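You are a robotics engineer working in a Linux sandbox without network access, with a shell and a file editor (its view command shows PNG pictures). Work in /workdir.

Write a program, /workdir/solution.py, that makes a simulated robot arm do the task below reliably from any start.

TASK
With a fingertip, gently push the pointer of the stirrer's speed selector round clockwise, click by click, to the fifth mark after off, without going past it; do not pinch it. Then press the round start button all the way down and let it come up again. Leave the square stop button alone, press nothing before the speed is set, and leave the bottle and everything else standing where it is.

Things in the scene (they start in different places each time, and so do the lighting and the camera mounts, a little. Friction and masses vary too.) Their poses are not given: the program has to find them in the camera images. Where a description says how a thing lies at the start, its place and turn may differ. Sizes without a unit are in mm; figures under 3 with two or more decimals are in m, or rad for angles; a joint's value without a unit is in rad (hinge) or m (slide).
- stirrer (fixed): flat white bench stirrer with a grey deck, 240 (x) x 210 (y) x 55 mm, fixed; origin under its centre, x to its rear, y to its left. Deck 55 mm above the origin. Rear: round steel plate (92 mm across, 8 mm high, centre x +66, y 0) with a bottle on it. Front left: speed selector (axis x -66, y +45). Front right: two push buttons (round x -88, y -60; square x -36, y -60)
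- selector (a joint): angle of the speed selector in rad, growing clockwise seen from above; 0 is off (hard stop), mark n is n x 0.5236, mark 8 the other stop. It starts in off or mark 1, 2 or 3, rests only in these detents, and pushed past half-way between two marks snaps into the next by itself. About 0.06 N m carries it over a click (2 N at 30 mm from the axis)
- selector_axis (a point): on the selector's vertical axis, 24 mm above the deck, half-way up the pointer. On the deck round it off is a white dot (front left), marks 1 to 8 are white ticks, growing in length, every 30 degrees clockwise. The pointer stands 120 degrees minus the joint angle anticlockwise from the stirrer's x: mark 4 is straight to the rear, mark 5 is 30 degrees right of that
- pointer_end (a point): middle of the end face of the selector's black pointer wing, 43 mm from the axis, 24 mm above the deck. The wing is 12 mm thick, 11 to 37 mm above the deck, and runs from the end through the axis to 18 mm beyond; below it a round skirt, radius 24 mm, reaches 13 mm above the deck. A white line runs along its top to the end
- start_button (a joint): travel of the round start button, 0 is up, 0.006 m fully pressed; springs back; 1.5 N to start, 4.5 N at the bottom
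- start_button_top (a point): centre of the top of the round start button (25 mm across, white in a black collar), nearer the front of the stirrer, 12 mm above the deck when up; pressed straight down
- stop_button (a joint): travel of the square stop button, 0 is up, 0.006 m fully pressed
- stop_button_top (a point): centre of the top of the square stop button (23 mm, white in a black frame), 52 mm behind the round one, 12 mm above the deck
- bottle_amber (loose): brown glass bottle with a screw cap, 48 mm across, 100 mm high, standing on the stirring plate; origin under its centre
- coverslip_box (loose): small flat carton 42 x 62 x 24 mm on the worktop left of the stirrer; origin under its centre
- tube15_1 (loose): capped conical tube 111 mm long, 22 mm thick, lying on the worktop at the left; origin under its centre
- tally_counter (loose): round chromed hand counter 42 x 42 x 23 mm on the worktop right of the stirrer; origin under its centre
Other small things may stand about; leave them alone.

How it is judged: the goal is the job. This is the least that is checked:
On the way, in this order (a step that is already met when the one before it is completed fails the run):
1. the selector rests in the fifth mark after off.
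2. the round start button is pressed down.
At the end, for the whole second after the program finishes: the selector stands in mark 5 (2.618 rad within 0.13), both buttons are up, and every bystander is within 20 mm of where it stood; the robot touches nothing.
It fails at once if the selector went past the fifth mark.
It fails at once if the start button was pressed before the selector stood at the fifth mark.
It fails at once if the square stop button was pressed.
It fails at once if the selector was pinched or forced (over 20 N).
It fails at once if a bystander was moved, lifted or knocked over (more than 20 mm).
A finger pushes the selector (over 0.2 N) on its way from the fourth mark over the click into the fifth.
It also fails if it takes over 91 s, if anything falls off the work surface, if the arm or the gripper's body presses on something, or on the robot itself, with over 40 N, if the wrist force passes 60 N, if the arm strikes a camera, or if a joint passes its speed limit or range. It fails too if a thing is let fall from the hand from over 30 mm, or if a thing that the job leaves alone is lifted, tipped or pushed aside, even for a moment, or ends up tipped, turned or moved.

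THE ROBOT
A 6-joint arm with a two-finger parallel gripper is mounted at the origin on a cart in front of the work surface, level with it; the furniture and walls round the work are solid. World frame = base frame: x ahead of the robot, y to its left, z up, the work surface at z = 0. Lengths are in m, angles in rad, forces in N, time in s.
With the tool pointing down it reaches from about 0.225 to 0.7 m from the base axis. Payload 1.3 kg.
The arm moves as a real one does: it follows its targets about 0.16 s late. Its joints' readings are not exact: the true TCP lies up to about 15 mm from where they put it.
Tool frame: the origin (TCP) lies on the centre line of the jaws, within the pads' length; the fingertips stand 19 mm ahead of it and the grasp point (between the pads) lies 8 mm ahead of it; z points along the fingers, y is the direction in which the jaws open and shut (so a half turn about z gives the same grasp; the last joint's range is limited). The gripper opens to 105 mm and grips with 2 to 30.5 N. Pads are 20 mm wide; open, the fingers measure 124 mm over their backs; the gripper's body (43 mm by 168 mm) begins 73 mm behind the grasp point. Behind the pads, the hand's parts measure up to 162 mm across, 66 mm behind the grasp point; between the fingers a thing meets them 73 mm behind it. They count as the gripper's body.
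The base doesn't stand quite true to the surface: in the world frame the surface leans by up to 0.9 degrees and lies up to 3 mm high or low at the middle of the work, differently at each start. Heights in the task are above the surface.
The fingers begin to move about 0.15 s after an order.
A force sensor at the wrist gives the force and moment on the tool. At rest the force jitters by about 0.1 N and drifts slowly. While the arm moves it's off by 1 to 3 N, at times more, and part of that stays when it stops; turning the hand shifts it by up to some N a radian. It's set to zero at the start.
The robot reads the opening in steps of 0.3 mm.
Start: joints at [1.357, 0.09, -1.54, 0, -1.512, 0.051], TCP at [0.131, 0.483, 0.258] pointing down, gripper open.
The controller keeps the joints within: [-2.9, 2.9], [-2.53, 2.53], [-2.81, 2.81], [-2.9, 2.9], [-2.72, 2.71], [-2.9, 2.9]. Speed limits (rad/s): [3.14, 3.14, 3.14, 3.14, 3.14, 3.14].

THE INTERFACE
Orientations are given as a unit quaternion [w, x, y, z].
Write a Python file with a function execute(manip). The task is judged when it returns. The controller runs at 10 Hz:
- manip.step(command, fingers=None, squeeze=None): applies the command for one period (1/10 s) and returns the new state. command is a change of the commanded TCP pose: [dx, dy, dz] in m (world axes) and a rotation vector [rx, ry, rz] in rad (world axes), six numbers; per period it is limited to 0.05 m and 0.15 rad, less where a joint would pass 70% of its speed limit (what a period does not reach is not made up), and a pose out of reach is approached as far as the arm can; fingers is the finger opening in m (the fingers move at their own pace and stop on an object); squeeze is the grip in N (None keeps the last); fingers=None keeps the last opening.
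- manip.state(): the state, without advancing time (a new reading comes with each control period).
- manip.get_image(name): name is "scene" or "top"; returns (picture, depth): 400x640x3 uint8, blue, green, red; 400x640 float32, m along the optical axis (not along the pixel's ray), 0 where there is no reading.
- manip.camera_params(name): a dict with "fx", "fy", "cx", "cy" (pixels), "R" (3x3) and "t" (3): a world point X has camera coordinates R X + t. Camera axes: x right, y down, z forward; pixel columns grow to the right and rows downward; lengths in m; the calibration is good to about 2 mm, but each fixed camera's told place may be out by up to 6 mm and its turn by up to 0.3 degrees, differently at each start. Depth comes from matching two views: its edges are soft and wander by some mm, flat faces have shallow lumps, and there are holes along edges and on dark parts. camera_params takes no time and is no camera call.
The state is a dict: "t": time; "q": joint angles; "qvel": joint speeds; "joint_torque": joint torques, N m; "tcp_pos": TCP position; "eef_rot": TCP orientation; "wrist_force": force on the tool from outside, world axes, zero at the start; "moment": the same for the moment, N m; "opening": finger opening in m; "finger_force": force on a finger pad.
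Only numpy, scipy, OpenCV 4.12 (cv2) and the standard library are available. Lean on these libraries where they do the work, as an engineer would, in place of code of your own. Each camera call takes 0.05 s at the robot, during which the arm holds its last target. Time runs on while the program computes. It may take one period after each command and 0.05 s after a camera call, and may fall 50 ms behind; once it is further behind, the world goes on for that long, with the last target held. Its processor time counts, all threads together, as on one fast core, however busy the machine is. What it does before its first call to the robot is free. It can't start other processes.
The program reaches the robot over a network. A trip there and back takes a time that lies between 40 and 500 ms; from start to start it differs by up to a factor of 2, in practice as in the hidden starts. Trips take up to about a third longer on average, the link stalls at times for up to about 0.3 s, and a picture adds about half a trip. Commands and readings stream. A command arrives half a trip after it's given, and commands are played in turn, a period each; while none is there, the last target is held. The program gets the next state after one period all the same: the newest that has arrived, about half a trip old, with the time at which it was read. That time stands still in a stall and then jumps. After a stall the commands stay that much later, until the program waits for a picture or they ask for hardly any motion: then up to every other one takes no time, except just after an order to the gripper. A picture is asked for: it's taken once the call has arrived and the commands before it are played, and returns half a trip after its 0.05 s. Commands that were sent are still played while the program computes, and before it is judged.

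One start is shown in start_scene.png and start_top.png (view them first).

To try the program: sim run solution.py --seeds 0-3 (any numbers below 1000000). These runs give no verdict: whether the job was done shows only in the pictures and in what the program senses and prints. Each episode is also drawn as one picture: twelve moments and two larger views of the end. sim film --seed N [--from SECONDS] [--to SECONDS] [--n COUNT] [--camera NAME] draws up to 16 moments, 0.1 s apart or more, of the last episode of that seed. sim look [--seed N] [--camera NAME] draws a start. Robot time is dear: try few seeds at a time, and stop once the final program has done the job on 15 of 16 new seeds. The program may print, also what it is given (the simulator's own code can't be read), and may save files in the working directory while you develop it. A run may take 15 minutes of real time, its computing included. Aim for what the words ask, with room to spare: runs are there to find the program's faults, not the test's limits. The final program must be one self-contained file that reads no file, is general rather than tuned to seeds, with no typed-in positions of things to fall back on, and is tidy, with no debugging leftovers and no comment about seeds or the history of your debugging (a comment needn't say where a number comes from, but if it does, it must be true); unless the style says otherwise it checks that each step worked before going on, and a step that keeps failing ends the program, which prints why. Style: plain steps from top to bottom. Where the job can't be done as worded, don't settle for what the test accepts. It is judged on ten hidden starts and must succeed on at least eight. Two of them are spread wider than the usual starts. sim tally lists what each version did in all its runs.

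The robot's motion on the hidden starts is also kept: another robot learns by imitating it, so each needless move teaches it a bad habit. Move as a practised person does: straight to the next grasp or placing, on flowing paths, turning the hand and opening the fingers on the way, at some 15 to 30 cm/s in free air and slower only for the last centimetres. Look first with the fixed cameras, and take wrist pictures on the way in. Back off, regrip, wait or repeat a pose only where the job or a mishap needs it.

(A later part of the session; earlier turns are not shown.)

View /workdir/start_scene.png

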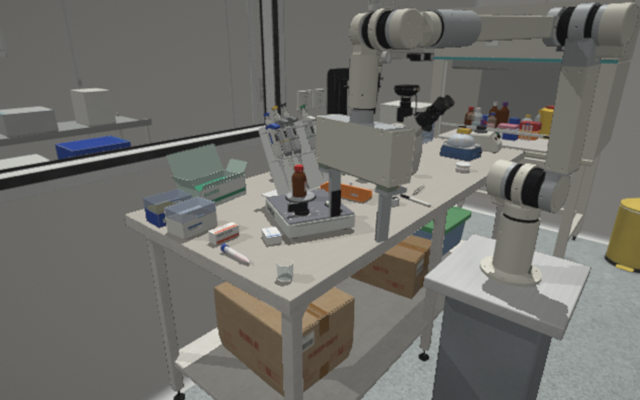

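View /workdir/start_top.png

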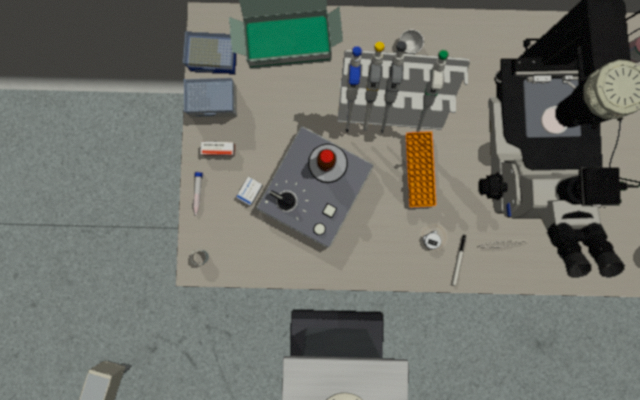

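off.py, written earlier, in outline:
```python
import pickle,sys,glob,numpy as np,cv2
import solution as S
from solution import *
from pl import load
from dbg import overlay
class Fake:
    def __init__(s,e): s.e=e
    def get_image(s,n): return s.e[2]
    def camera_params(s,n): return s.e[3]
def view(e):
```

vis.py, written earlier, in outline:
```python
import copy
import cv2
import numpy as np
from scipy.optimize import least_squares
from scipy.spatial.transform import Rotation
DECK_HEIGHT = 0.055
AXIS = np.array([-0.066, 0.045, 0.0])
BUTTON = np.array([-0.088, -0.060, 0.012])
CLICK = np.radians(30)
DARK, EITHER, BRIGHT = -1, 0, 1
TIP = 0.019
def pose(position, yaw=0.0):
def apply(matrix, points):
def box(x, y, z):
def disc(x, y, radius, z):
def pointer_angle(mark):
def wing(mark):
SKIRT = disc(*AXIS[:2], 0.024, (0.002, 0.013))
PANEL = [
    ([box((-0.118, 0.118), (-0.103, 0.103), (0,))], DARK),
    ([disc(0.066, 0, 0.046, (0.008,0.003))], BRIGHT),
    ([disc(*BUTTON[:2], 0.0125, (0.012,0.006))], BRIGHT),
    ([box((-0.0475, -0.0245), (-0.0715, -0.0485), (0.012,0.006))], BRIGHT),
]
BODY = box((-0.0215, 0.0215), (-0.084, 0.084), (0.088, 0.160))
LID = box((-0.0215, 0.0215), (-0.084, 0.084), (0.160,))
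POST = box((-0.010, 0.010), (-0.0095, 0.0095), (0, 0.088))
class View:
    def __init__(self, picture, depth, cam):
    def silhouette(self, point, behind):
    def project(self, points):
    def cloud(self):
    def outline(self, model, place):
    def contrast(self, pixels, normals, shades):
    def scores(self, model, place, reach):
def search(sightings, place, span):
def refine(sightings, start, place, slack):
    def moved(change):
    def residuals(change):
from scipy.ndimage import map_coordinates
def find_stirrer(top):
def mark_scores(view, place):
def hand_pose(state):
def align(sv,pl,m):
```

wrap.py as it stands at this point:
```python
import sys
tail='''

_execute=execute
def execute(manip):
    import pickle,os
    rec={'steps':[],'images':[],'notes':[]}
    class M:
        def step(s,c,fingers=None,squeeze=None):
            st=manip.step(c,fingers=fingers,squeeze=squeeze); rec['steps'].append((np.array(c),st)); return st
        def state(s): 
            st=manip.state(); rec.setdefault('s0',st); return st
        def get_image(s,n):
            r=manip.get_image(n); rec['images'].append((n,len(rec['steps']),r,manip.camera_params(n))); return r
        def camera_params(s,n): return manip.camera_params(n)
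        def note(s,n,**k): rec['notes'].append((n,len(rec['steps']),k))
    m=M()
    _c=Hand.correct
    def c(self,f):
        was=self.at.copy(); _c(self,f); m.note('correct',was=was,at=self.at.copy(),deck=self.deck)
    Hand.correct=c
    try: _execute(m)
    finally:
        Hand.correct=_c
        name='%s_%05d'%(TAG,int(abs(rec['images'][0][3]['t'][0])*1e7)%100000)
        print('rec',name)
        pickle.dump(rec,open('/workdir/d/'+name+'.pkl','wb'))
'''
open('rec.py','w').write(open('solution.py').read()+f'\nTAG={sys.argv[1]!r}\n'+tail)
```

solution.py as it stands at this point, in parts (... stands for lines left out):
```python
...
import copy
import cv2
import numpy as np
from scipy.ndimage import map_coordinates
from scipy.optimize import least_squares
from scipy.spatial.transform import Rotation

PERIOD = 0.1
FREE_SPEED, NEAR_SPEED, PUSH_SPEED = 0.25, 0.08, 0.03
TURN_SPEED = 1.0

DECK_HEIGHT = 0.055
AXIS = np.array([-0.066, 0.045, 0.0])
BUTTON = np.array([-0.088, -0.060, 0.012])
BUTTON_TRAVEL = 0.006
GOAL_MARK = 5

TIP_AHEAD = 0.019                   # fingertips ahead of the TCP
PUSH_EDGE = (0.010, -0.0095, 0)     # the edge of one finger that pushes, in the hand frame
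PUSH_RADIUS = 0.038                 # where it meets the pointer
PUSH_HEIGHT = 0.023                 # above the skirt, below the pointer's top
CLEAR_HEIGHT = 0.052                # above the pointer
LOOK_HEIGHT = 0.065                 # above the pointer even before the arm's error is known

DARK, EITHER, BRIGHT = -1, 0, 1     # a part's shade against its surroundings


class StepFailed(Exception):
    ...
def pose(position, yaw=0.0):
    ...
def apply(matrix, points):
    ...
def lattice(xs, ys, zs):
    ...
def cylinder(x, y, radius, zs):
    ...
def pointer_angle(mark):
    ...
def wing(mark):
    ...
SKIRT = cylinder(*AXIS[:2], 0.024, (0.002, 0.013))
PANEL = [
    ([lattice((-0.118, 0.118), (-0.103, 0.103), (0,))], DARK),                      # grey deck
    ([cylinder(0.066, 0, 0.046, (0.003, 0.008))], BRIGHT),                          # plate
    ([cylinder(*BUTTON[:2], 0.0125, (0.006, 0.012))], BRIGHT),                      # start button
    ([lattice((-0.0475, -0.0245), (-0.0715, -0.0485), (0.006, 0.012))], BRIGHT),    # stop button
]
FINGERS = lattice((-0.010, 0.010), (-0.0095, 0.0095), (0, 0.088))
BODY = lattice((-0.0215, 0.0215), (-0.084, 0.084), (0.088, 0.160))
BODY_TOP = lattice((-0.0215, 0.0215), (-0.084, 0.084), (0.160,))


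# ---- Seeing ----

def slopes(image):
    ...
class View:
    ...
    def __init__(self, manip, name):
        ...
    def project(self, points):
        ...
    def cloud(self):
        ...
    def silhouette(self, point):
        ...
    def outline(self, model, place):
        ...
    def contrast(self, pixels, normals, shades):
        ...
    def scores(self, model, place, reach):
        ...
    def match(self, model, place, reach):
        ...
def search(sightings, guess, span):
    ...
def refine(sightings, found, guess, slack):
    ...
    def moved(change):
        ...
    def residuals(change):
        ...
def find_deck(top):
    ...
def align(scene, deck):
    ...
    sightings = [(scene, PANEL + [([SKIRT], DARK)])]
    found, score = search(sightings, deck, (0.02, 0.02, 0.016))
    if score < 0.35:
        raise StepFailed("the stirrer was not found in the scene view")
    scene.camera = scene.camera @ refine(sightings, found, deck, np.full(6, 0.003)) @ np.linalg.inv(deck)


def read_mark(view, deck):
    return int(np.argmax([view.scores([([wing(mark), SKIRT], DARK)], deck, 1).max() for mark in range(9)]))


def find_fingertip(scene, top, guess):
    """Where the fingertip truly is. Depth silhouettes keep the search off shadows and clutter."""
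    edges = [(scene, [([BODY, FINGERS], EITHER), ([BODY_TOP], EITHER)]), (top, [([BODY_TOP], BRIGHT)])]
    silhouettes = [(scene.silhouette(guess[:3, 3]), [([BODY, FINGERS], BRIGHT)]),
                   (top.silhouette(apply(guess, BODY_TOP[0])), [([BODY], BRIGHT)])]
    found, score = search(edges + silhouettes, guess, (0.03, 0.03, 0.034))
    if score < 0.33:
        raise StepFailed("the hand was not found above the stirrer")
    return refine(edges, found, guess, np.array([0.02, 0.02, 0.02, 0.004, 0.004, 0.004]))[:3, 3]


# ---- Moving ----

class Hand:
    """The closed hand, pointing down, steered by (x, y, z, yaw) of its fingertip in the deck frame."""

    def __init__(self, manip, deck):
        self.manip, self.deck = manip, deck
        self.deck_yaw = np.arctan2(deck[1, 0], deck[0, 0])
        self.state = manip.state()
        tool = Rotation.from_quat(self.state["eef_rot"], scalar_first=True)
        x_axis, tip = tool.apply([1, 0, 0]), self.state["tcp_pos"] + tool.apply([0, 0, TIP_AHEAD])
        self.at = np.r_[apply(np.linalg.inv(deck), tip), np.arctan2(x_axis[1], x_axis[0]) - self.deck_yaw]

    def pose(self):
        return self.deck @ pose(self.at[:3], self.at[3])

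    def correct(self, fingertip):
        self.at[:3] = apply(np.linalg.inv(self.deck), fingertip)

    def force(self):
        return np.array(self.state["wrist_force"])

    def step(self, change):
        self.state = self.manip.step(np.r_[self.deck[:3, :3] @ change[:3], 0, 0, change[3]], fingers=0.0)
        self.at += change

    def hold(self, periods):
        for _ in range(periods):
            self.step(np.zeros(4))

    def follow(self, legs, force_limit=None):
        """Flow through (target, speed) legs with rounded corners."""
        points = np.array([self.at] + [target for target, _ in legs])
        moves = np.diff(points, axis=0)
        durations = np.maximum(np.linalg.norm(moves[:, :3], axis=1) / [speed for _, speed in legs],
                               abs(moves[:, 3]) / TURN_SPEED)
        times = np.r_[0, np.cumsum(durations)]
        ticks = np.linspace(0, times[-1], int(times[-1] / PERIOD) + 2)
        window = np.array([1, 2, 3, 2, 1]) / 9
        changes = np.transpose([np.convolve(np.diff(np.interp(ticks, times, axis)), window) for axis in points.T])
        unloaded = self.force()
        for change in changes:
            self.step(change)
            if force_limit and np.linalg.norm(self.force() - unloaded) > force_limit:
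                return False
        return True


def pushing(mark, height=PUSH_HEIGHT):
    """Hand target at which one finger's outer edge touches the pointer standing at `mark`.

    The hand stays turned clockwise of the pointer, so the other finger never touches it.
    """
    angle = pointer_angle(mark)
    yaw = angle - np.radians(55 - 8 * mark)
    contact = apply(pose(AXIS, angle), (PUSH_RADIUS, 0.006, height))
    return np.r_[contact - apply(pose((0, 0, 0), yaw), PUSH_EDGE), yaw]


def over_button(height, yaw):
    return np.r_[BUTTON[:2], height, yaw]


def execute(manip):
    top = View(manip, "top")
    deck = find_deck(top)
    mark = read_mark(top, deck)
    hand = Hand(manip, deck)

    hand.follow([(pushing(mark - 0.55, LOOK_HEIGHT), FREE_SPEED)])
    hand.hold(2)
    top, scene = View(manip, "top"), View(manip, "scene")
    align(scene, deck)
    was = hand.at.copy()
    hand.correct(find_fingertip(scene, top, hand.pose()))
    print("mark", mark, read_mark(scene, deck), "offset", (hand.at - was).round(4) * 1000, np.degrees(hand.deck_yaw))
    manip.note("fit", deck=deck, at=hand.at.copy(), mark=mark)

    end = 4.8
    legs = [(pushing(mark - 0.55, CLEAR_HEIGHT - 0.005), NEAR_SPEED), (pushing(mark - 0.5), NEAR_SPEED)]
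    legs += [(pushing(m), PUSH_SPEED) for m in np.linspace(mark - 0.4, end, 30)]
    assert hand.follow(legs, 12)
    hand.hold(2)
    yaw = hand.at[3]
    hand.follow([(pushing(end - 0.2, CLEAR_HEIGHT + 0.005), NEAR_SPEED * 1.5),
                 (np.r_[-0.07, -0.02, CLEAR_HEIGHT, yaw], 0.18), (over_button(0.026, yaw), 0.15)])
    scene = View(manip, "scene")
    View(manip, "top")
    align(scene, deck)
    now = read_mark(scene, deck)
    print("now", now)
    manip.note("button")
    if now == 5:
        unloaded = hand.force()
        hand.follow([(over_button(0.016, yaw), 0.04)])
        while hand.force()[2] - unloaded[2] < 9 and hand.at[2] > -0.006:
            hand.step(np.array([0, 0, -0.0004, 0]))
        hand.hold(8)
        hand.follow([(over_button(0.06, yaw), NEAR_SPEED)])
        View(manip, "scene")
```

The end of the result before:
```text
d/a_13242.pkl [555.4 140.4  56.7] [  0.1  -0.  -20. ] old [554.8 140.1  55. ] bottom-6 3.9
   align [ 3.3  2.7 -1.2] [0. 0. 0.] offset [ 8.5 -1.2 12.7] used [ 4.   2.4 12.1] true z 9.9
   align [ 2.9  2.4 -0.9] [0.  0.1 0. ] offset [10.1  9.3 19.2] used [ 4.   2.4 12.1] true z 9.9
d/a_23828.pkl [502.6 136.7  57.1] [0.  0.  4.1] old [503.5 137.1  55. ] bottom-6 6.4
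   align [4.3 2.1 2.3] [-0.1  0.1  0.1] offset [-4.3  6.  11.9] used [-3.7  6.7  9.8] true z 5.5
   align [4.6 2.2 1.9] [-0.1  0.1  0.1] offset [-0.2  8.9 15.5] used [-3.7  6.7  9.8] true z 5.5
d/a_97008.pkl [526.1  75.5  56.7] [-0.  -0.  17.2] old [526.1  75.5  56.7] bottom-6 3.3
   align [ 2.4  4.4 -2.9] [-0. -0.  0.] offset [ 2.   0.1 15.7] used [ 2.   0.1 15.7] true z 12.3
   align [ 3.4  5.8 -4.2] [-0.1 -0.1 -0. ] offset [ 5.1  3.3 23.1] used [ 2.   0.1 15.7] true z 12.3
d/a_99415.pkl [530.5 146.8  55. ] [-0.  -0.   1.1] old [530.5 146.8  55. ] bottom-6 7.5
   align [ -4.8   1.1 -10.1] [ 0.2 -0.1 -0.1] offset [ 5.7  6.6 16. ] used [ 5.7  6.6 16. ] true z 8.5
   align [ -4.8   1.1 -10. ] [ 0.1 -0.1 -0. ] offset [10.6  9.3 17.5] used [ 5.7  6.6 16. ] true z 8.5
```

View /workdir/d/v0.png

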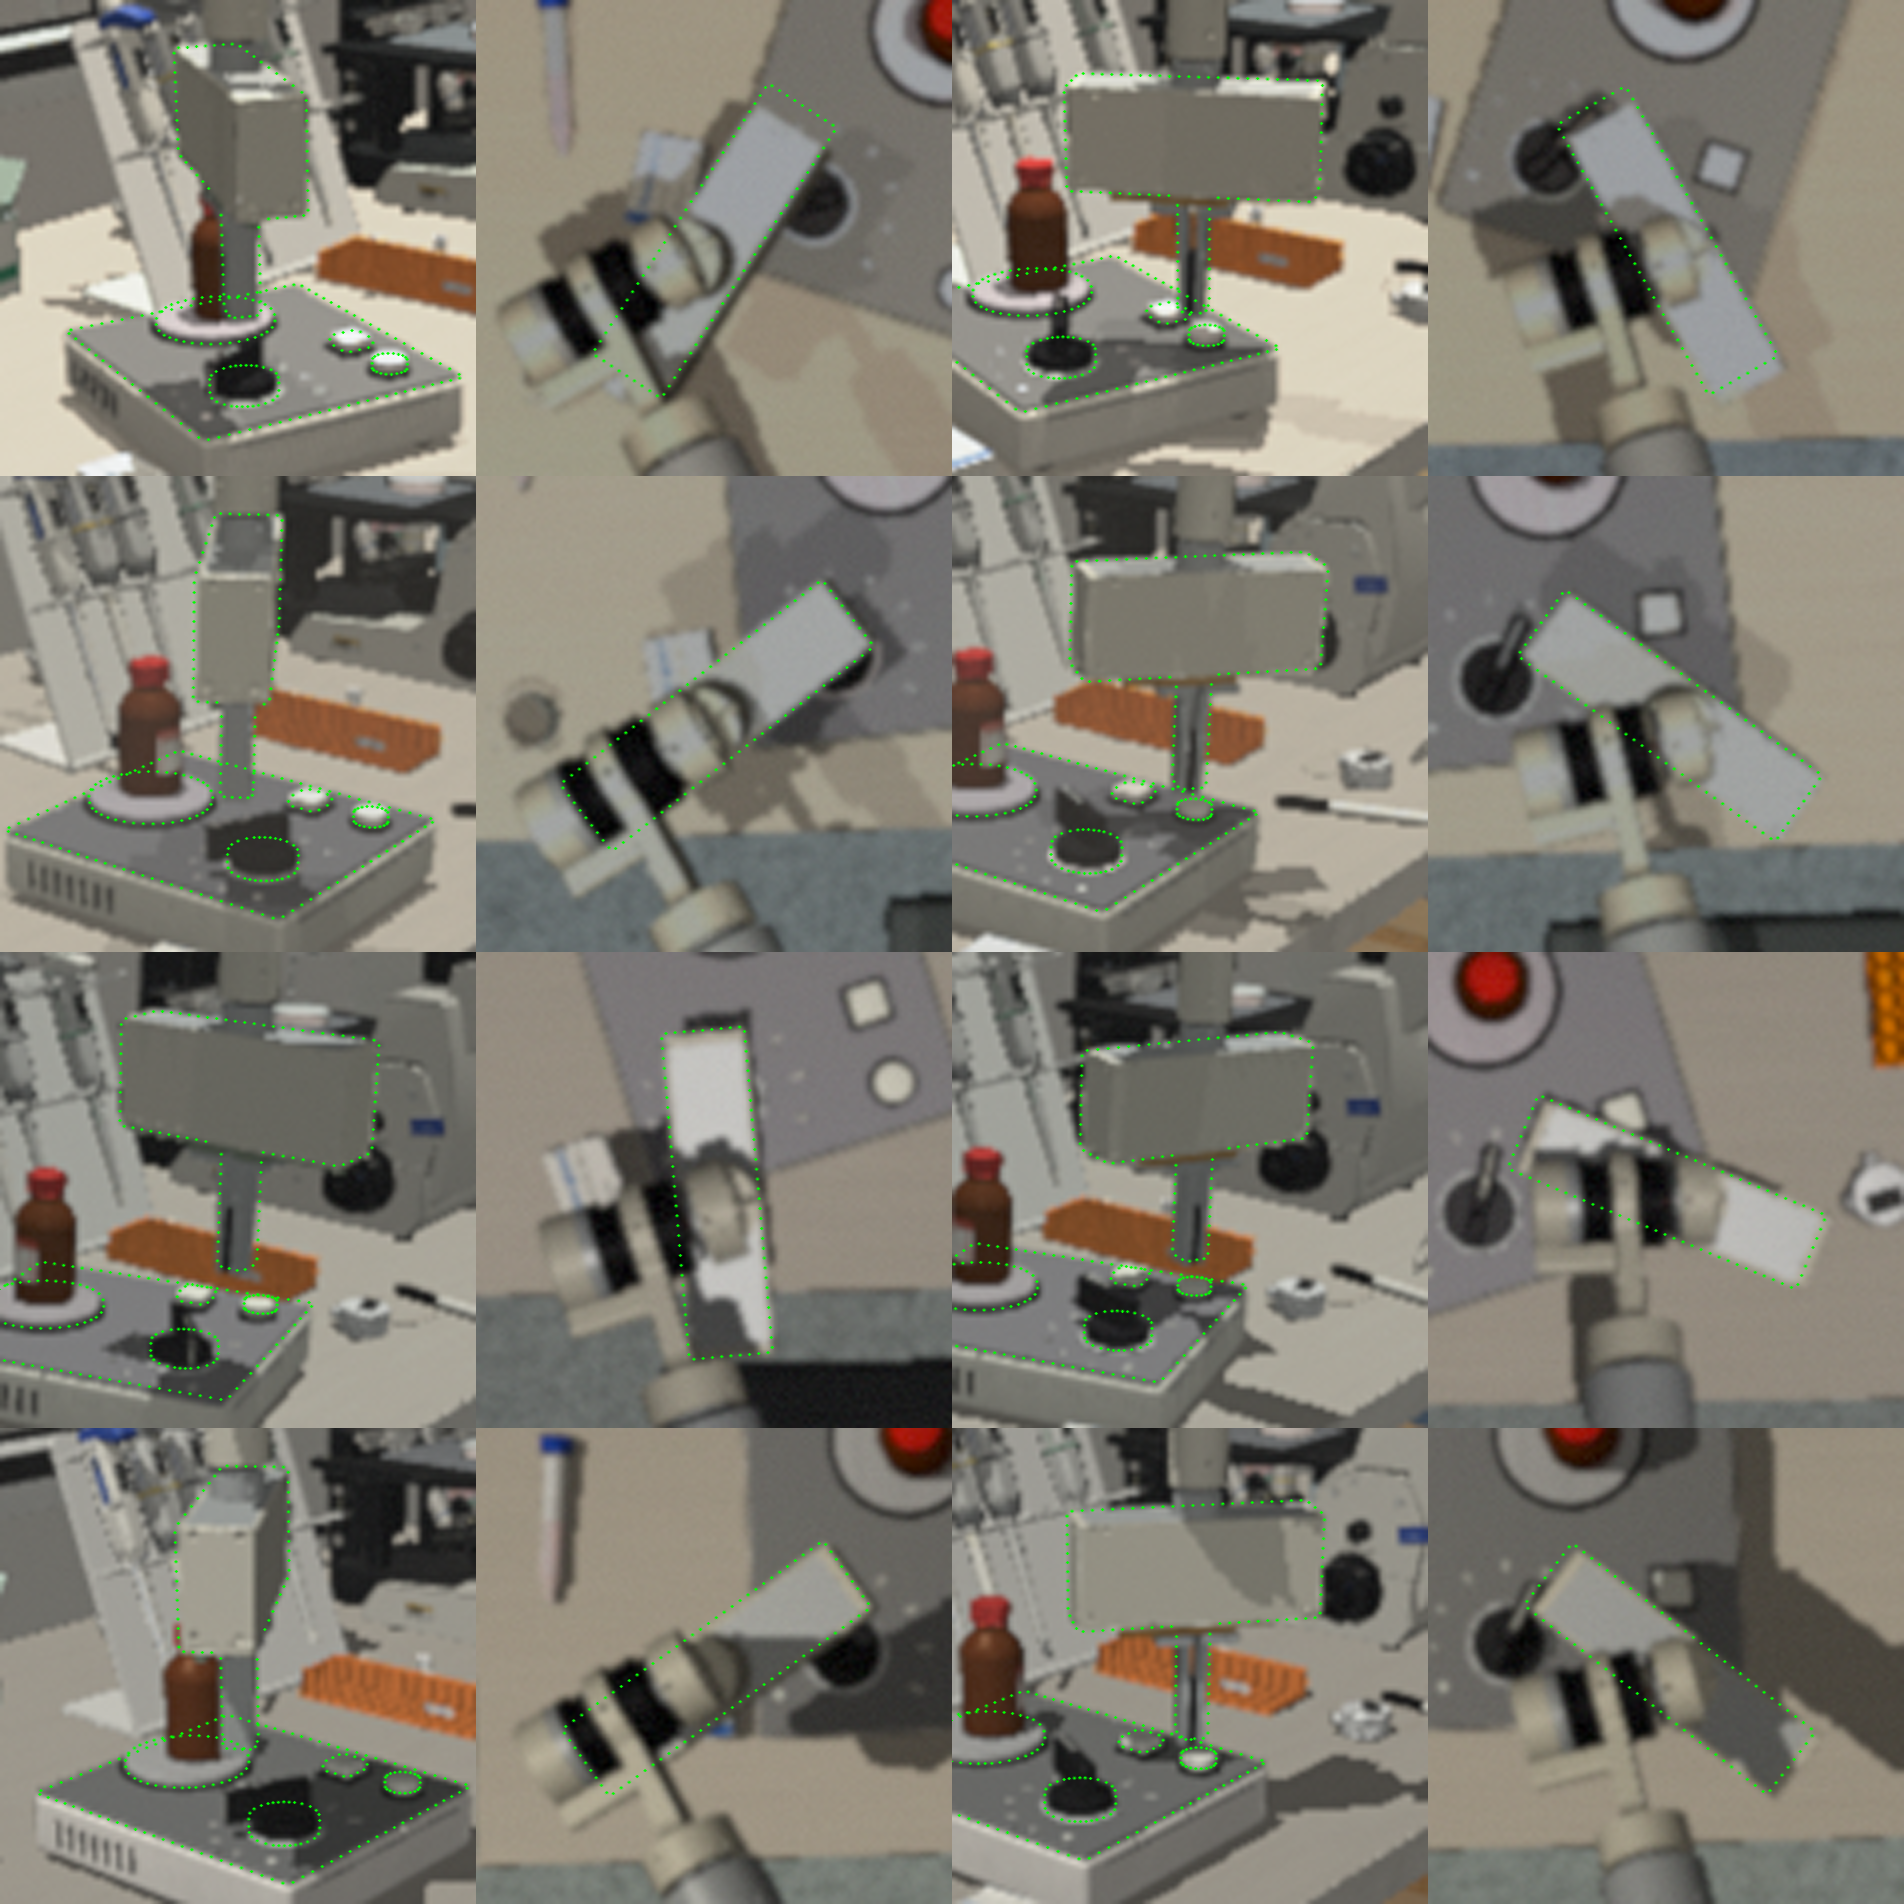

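```bash
cd /workdir; cat > t5.py <<'E'
from off import *
for f in sorted(glob.glob('d/a*.pkl'))[:4:2]:
    d=load(f); i=d['i']
    tc=np.arange(len(d['t']))
    for j in range(i-8,i+3): print(j,round(d['t'][j],2),(d['C'][j]-d['C'][i-1])[:3]*1000,(d['P'][j]-d['P'][i+1])[:3]*1000,round(d['r']['steps'][j][1]['opening'],4))
    print([ (j,round(d['t'][j],2),round(d['r']['steps'][j][1]['opening'],3)) for j in range(0,20,2)])
row=[]
for k,j in ((0,0),(1,0),(0,1)):
    g=pickle.load(open(f'd/h{k}.pkl','rb')); sh=g['shots'][j]
    sv=view(('scene',0,sh['scene'],g['scene_p']))
    import vis
    h=vis.hand_pose(sh['state'])
    e=[(sv,[([BODY],EITHER),([BODY_TOP],EITHER)])]
    h1,_=search(e+[(sv.silhouette(h[:3,3]),[([BODY],BRIGHT)])],h,(.01,.01,.026))
    h2=refine(e,h1,h,np.array([.01,.01,.01,.002,.002,.002])); print((h2-h)[:3,3]*1000)
    im=overlay(sv,[([BODY,FINGERS],0),([BODY_TOP],0),([lattice((-.01,.01),(-.029,.029),(.077,))],0)],h2,80,8,apply(h2,[0,0,.08]))
    row.append(im[:,320:-320])
cv2.imwrite('d/v0.png',np.hstack(row))
E
python3 t5.py
```

View /workdir/d/v0.png

```text
16 2.67 [-68.2  18.   19.5] [-203.1   54.    61.8] 0.0006
17 2.79 [-45.5  12.   13. ] [-180.1   48.3   55.1] 0.0006
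18 2.84 [-25.3   6.7   7.2] [-169.4   45.4   52. ] 0.0006
19 3.0 [-10.1   2.7   2.9] [-134.8   34.1   39.2] 0.0006
20 3.1 [-2.5  0.7  0.7] [-112.4   27.8   32.3] 0.0006
21 3.18 [0. 0. 0.] [-93.5  22.9  27. ] 0.0006
22 3.3 [0. 0. 0.] [-67.1  16.   19.6] 0.0006
23 3.4 [0. 0. 0.] [-45.4  10.2  13.4] 0.0006
24 4.73 [-0.1 -0.1 -0.9] [-0.  0.  0.] 0.0006
25 4.82 [-0.3 -0.4 -3.5] [0. 0. 0.] 0.0006
26 4.91 [-0.8 -1.1 -8.7] [0. 0. 0.] 0.0006
[(0, np.float64(1.12), 0.105), (2, np.float64(1.3), 0.105), (4, np.float64(1.51), 0.103), (6, np.float64(1.72), 0.06), (8, np.float64(1.9), 0.02), (10, np.float64(2.1), 0.001), (12, np.float64(2.27), 0.001), (14, np.float64(2.52), 0.001), (16, np.float64(2.67), 0.001), (18, np.float64(2.84), 0.001)]
18 2.65 [-22.2  67.   17.5] [-48.8 150.8  40.3] 0.0006
19 2.76 [-14.8  44.6  11.7] [-40.4 126.8  36. ] 0.0006
20 2.86 [-8.2 24.8  6.5] [-32.8 104.5  31. ] 0.0006
21 2.96 [-3.3  9.9  2.6] [-25.6  82.1  24.9] 0.0006
22 3.07 [-0.8  2.5  0.6] [-19.6  57.7  16.5] 0.0006
23 3.15 [0. 0. 0.] [-14.4  40.3  11.4] 0.0006
24 3.25 [0. 0. 0.] [-8.7 22.4  6.7] 0.0006
25 3.35 [0. 0. 0.] [-4.8 10.   3.4] 0.0006
26 4.26 [-0.1  0.  -0.9] [-0.  0. -0.] 0.0006
27 4.38 [-0.2  0.  -3.5] [0. 0. 0.] 0.0006
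28 4.47 [-0.5  0.1 -8.7] [ 0.1 -0.  -0.1] 0.0006
[(0, np.float64(0.87), 0.105), (2, np.float64(1.06), 0.105), (4, np.float64(1.26), 0.073), (6, np.float64(1.46), 0.028), (8, np.float64(1.65), 0.001), (10, np.float64(1.83), 0.001), (12, np.float64(2.07), 0.001), (14, np.float64(2.26), 0.001), (16, np.float64(2.44), 0.001), (18, np.float64(2.65), 0.001)]
[-4.3  6.6 12.5]
[-5.5  4.8  6.1]
[-4.7  6.6 12.6]
```

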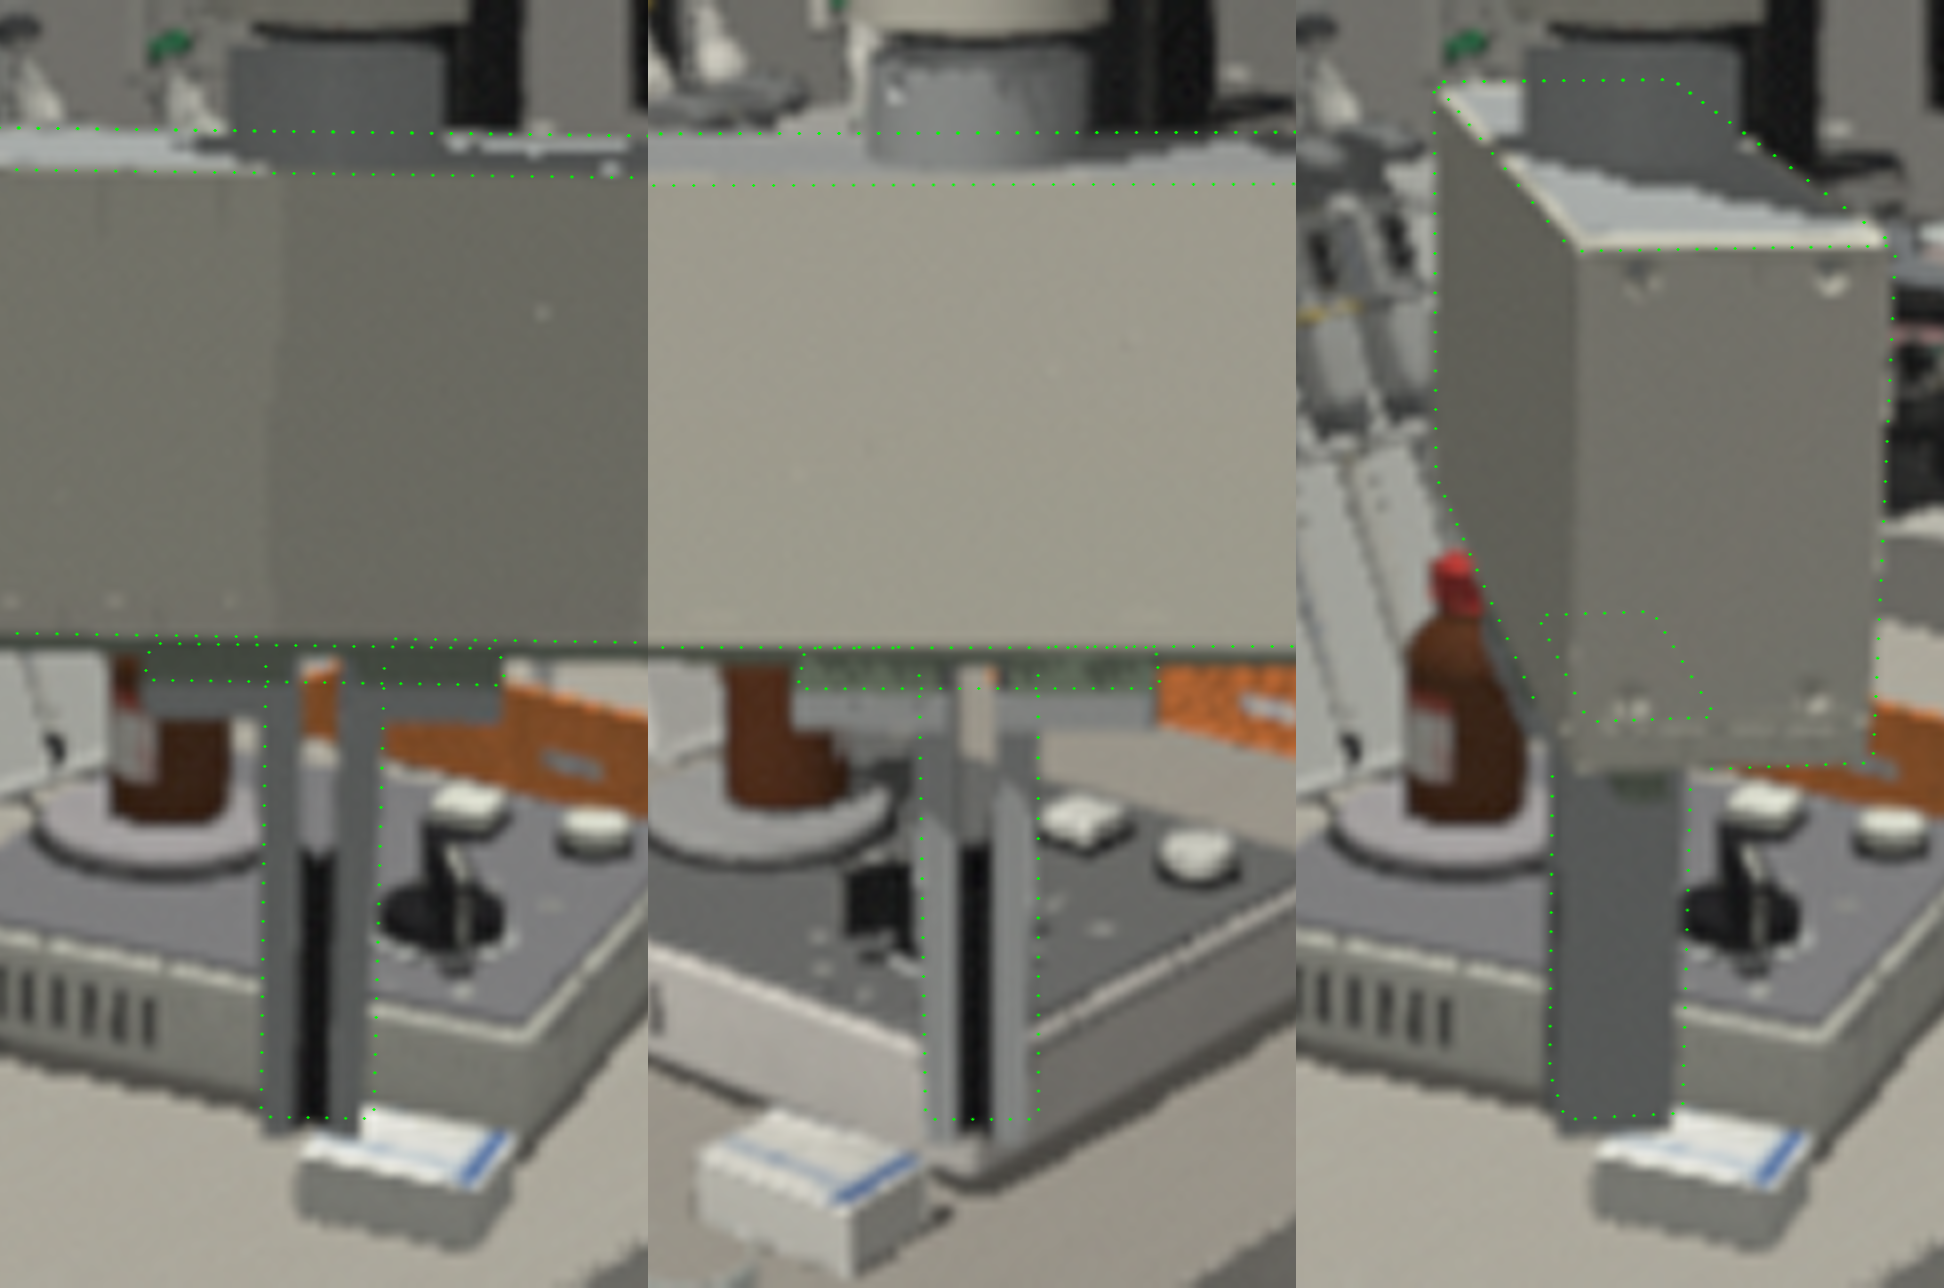

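```bash
cd /workdir; python3 - <<'E'
s=open('solution.py').read()
s=s.replace("(0, 0.088))","(0, 0.0915))").replace("(0.088, 0.160)","(0.0915, 0.1635)").replace("(0.160,)","(0.1635,)")
s=s.replace('''def read_mark(view, deck):
    return int(np.argmax([view.scores([([wing(mark), SKIRT], DARK)], deck, 1).max() for mark in range(9)]))
''','''def read_mark(view, deck, marks=range(9)):
    return max(marks, key=lambda mark: view.scores([([wing(mark), SKIRT], DARK)], deck, 1).max())
''')
s=s[:s.index("# ---- Moving ----")]+'''# ---- Moving ----

class Hand:
    """The closed hand, pointing down, steered by (x, y, z, yaw) of its fingertip in the deck frame."""

    def __init__(self, manip, deck):
        self.manip, self.deck = manip, deck
        self.state = manip.state()
        self.reading_error = np.zeros(3)
        x_axis = self.tool().apply([1, 0, 0])
        self.target = np.r_[self.position(), np.arctan2(x_axis[1], x_axis[0]) - np.arctan2(deck[1, 0], deck[0, 0])]

    def tool(self):
        return Rotation.from_quat(self.state["eef_rot"], scalar_first=True)

    def position(self):
        tip = self.state["tcp_pos"] + self.tool().apply([0, 0, TIP_AHEAD])
        return apply(np.linalg.inv(self.deck), tip) + self.reading_error

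    def force(self):
        return np.array(self.state["wrist_force"])

    def world_pose(self):
        return self.deck @ pose(self.target[:3], self.target[3])

    def correct(self, fingertip):
        """Take note of where, in the world, the resting fingertip was seen."""
        self.target[:3] = apply(np.linalg.inv(self.deck), fingertip)
        self.reading_error += self.target[:3] - self.position()

    def step(self, change):
        self.state = self.manip.step(np.r_[self.deck[:3, :3] @ change[:3], 0, 0, change[3]], fingers=0.0)
        self.target += change

    def follow(self, legs, force_limit=np.inf):
        """Flow through (target, speed) legs with rounded corners; False if stopped by the force limit."""
        points = np.array([self.target] + [target for target, _ in legs])
        moves = np.diff(points, axis=0)
        durations = np.maximum(np.linalg.norm(moves[:, :3], axis=1) / [speed for _, speed in legs],
                               abs(moves[:, 3]) / TURN_SPEED)
        times = np.r_[0, np.cumsum(durations)]
        ticks = np.linspace(0, times[-1], int(times[-1] / PERIOD) + 2)
        window = np.array([1, 2, 3, 2, 1]) / 9
        changes = [np.convolve(np.diff(np.interp(ticks, times, axis)), window) for axis in points.T]
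        unloaded = self.force()
        for change in np.transpose(changes):
            self.step(change)
            if np.linalg.norm(self.force() - unloaded) > force_limit:
                return False
        return True

    def settle(self):
        """Wait until the delayed readings show the arm at rest on its target."""
        for _ in range(30):
            self.step(np.zeros(4))
            if np.linalg.norm(self.position() - self.target[:3]) < 0.005 and max(abs(self.state["qvel"])) < 0.025:
                return
        raise StepFailed("the arm did not reach its target")

    def rise(self):
        self.follow([(np.r_[self.target[:2], CLEAR_HEIGHT, self.target[3]], NEAR_SPEED)])


def pushing(mark, height=PUSH_HEIGHT):
    """Hand target at which one finger's outer edge meets the pointer standing at `mark`.

    The hand stays turned clockwise of the pointer, so the other finger never touches it.
    """
    angle = pointer_angle(mark)
    yaw = angle - np.radians(55 - 8 * mark)
    contact = apply(pose(AXIS, angle), (PUSH_RADIUS, 0.006, height))
    return np.r_[contact - apply(pose((0, 0, 0), yaw), PUSH_EDGE), yaw]


# ---- The steps ----

def survey(manip):
    """Find the stirrer and the mark its pointer rests in."""
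    top = View(manip, "top")
    deck = find_deck(top)
    for _ in range(5):
        mark = read_mark(top, deck, np.arange(0, GOAL_MARK, 0.5))
        if mark == int(mark):
            return deck, int(mark)
        top = View(manip, "top")
    raise StepFailed("the pointer does not rest in a mark")


def approach(manip, hand, mark):
    """Fly to just above and behind the pointer, and see there where the fingertip really is."""
    hand.follow([(pushing(mark - RUN_UP, LOOK_HEIGHT), FREE_SPEED)])
    hand.settle()
    if hand.state["opening"] > 0.003:
        raise StepFailed("the fingers did not close")
    top, scene = View(manip, "top"), View(manip, "scene")
    align(scene, hand.deck)
    hand.correct(find_fingertip(scene, top, hand.world_pose()))


def push_pointer(hand, mark, end):
    """Go down behind the pointer and push it round to `end`, from where it snaps on by itself."""
    legs = [(pushing(mark - RUN_UP, POINTER_TOP + 0.005), NEAR_SPEED), (pushing(mark - RUN_UP), 2 * PUSH_SPEED)]
    legs += [(pushing(m), PUSH_SPEED) for m in np.linspace(mark - RUN_UP, end, 40)[1:]]
    if not hand.follow(legs, force_limit=10):
        hand.rise()
        raise StepFailed("the finger met too much resistance at the selector")


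def press_button(hand):
    """Press until the hard stop is felt, then let go."""
    unloaded = hand.force()[2]
    touched_at = None
    for _ in range(60):
        load, height = hand.force()[2] - unloaded, hand.position()[2]
        if touched_at is None and load > BUTTON_FORCES[0]:
            touched_at = height
        if load > BUTTON_FORCES[1] + 2.5:
            break
        # Readings come late, so aim only a little beyond the travel that the spring shows to be left.
        aim = height - np.interp(load, BUTTON_FORCES, (0.8 * BUTTON_TRAVEL, 0)) - 0.0018
        hand.step(np.array([0, 0, np.clip(aim - hand.target[2], -0.002, 0), 0]))
    hand.rise()
    if load <= BUTTON_FORCES[1] + 2.5 or touched_at - height < BUTTON_TRAVEL / 3:
        raise StepFailed("the start button was not felt to go down to its stop")


def run(manip):
    deck, mark = survey(manip)
    hand = Hand(manip, deck)
    approach(manip, hand, mark)

    # Push short of the goal, a little further only if the pointer is seen not to have clicked over.
    for end in GOAL_MARK + np.array([-0.2, -0.05, 0.1]):
        push_pointer(hand, mark, end)
        yaw = hand.target[3]
        past_selector = np.r_[(AXIS[:2] + 2 * BUTTON[:2]) / 3 + (0.01, 0), CLEAR_HEIGHT, yaw]
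        hand.follow([(pushing(end - 0.2, CLEAR_HEIGHT + 0.005), NEAR_SPEED), (past_selector, 0.18),
                     (np.r_[BUTTON + (0, 0, 0.008), yaw], NEAR_SPEED)])
        scene = View(manip, "scene")
        align(scene, deck)
        mark = read_mark(scene, deck)
        if mark >= GOAL_MARK:
            break
        hand.follow([(past_selector, NEAR_SPEED), (pushing(mark - RUN_UP, CLEAR_HEIGHT), 0.18)])
    if mark != GOAL_MARK:
        raise StepFailed(f"the pointer stands at mark {mark}, so the start button is left alone")

    press_button(hand)
    hand.settle()


def execute(manip):
    try:
        run(manip)
        print(f"Done: speed set to mark {GOAL_MARK} and start button pressed.")
    except StepFailed as reason:
        print(f"Stopped: {reason}.")
'''
s=s.replace("FREE_SPEED, NEAR_SPEED, PUSH_SPEED = 0.25, 0.08, 0.03","FREE_SPEED, NEAR_SPEED, PUSH_SPEED = 0.25, 0.10, 0.03")
s=s.replace("GOAL_MARK = 5\n","BUTTON_FORCES = (1.5, 4.5)          # at the top and at the bottom of its travel\nPOINTER_TOP = 0.037\nGOAL_MARK = 5\n")
s=s.replace("CLEAR_HEIGHT = 0.052 ","RUN_UP = 0.55                       # marks behind the pointer at which the finger comes down\nCLEAR_HEIGHT = 0.052 ")
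open('solution.py','w').write(s)
w=open('wrap.py').read()
w=w.replace("was=self.at.copy()","was=self.target.copy()").replace("at=self.at.copy(),deck=self.deck)","at=self.target.copy(),deck=self.deck); print('offset',((self.target-was)[:3]*1000).round(1),'deck',self.deck[:3,3].round(3),np.degrees(np.arctan2(self.deck[1,0],self.deck[0,0])).round(1))")
w=w.replace("    try: _execute(m)\n","    try: _execute(m); m.get_image('top')\n")
open('wrap.py','w').write(w)
E
python3 wrap.py b; sim run rec.py --seeds 10-15; python3 pl.py b
```

View /workdir/d/v0.png

```text
seed 10: ran (14.72 s, 0.75 s of it while the program computed)
  peaks (forces smoothed over 0.04 s; joint_speed as a share of its limit): {'wrist_N': 13.54, 'joint_speed': 0.18}
  printed:
    offset [1.6 5.3 6.2] deck [0.532 0.042 0.054] -8.8
    Done: speed set to mark 5 and start button pressed.
    rec b_81426
seed 11: ran (4.69 s, 0.55 s of it while the program computed)
  peaks (forces smoothed over 0.04 s; joint_speed as a share of its limit): {'wrist_N': 0.01, 'joint_speed': 0.0}
  printed:
    Stopped: the pointer does not rest in a mark.
    rec b_00063
seed 12: ran (16.12 s, 0.7 s of it while the program computed)
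  peaks (forces smoothed over 0.04 s; joint_speed as a share of its limit): {'wrist_N': 17.51, 'joint_speed': 0.18}
  printed:
    offset [-2.2  7.1  7. ] deck [0.55  0.147 0.057] -21.8
    Done: speed set to mark 5 and start button pressed.
    rec b_47286
seed 13: ran (16.87 s, 0.69 s of it while the program computed)
  peaks (forces smoothed over 0.04 s; joint_speed as a share of its limit): {'wrist_N': 14.93, 'joint_speed': 0.18}
  printed:
    offset [ 3.3  7.3 11.8] deck [0.56  0.057 0.056] -12.0
    Done: speed set to mark 5 and start button pressed.
    rec b_21432
seed 14: ran (4.04 s, 0.55 s of it while the program computed)
  peaks (forces smoothed over 0.04 s; joint_speed as a share of its limit): {'wrist_N': 0.01, 'joint_speed': 0.0}
  printed:
    Stopped: the pointer does not rest in a mark.
    rec b_08881
seed 15: ran (16.37 s, 0.59 s of it while the program computed)
  peaks (forces smoothed over 0.04 s; joint_speed as a share of its limit): {'wrist_N': 20.38, 'joint_speed': 0.17}
  printed:
    offset [ 0.2  6.3 11. ] deck [0.554 0.123 0.055] 0.6
    Done: speed set to mark 5 and start button pressed.
    rec b_46790
seed 10 drawn, picture: /workdir/pics/film_22_10.png
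seed 12 drawn, picture: /workdir/pics/film_22_12.png
seed 13 drawn, picture: /workdir/pics/film_22_13.png
seed 15 drawn, picture: /workdir/pics/film_22_15.png
6 run
Traceback (most recent call last):
  File "/workdir/pl.py", line 33, in <module>
    d=load(f); P=d['P']; n=np.arange(len(P))
  File "/workdir/pl.py", line 7, in load
    n,i,k=[x for x in r['notes'] if x[0]=='correct'][0]
          ~~~~~~~~~~~~~~~~~~~~~~~~~~~~~~~~~~~~~~~~~~^^^
IndexError: list index out of range
```

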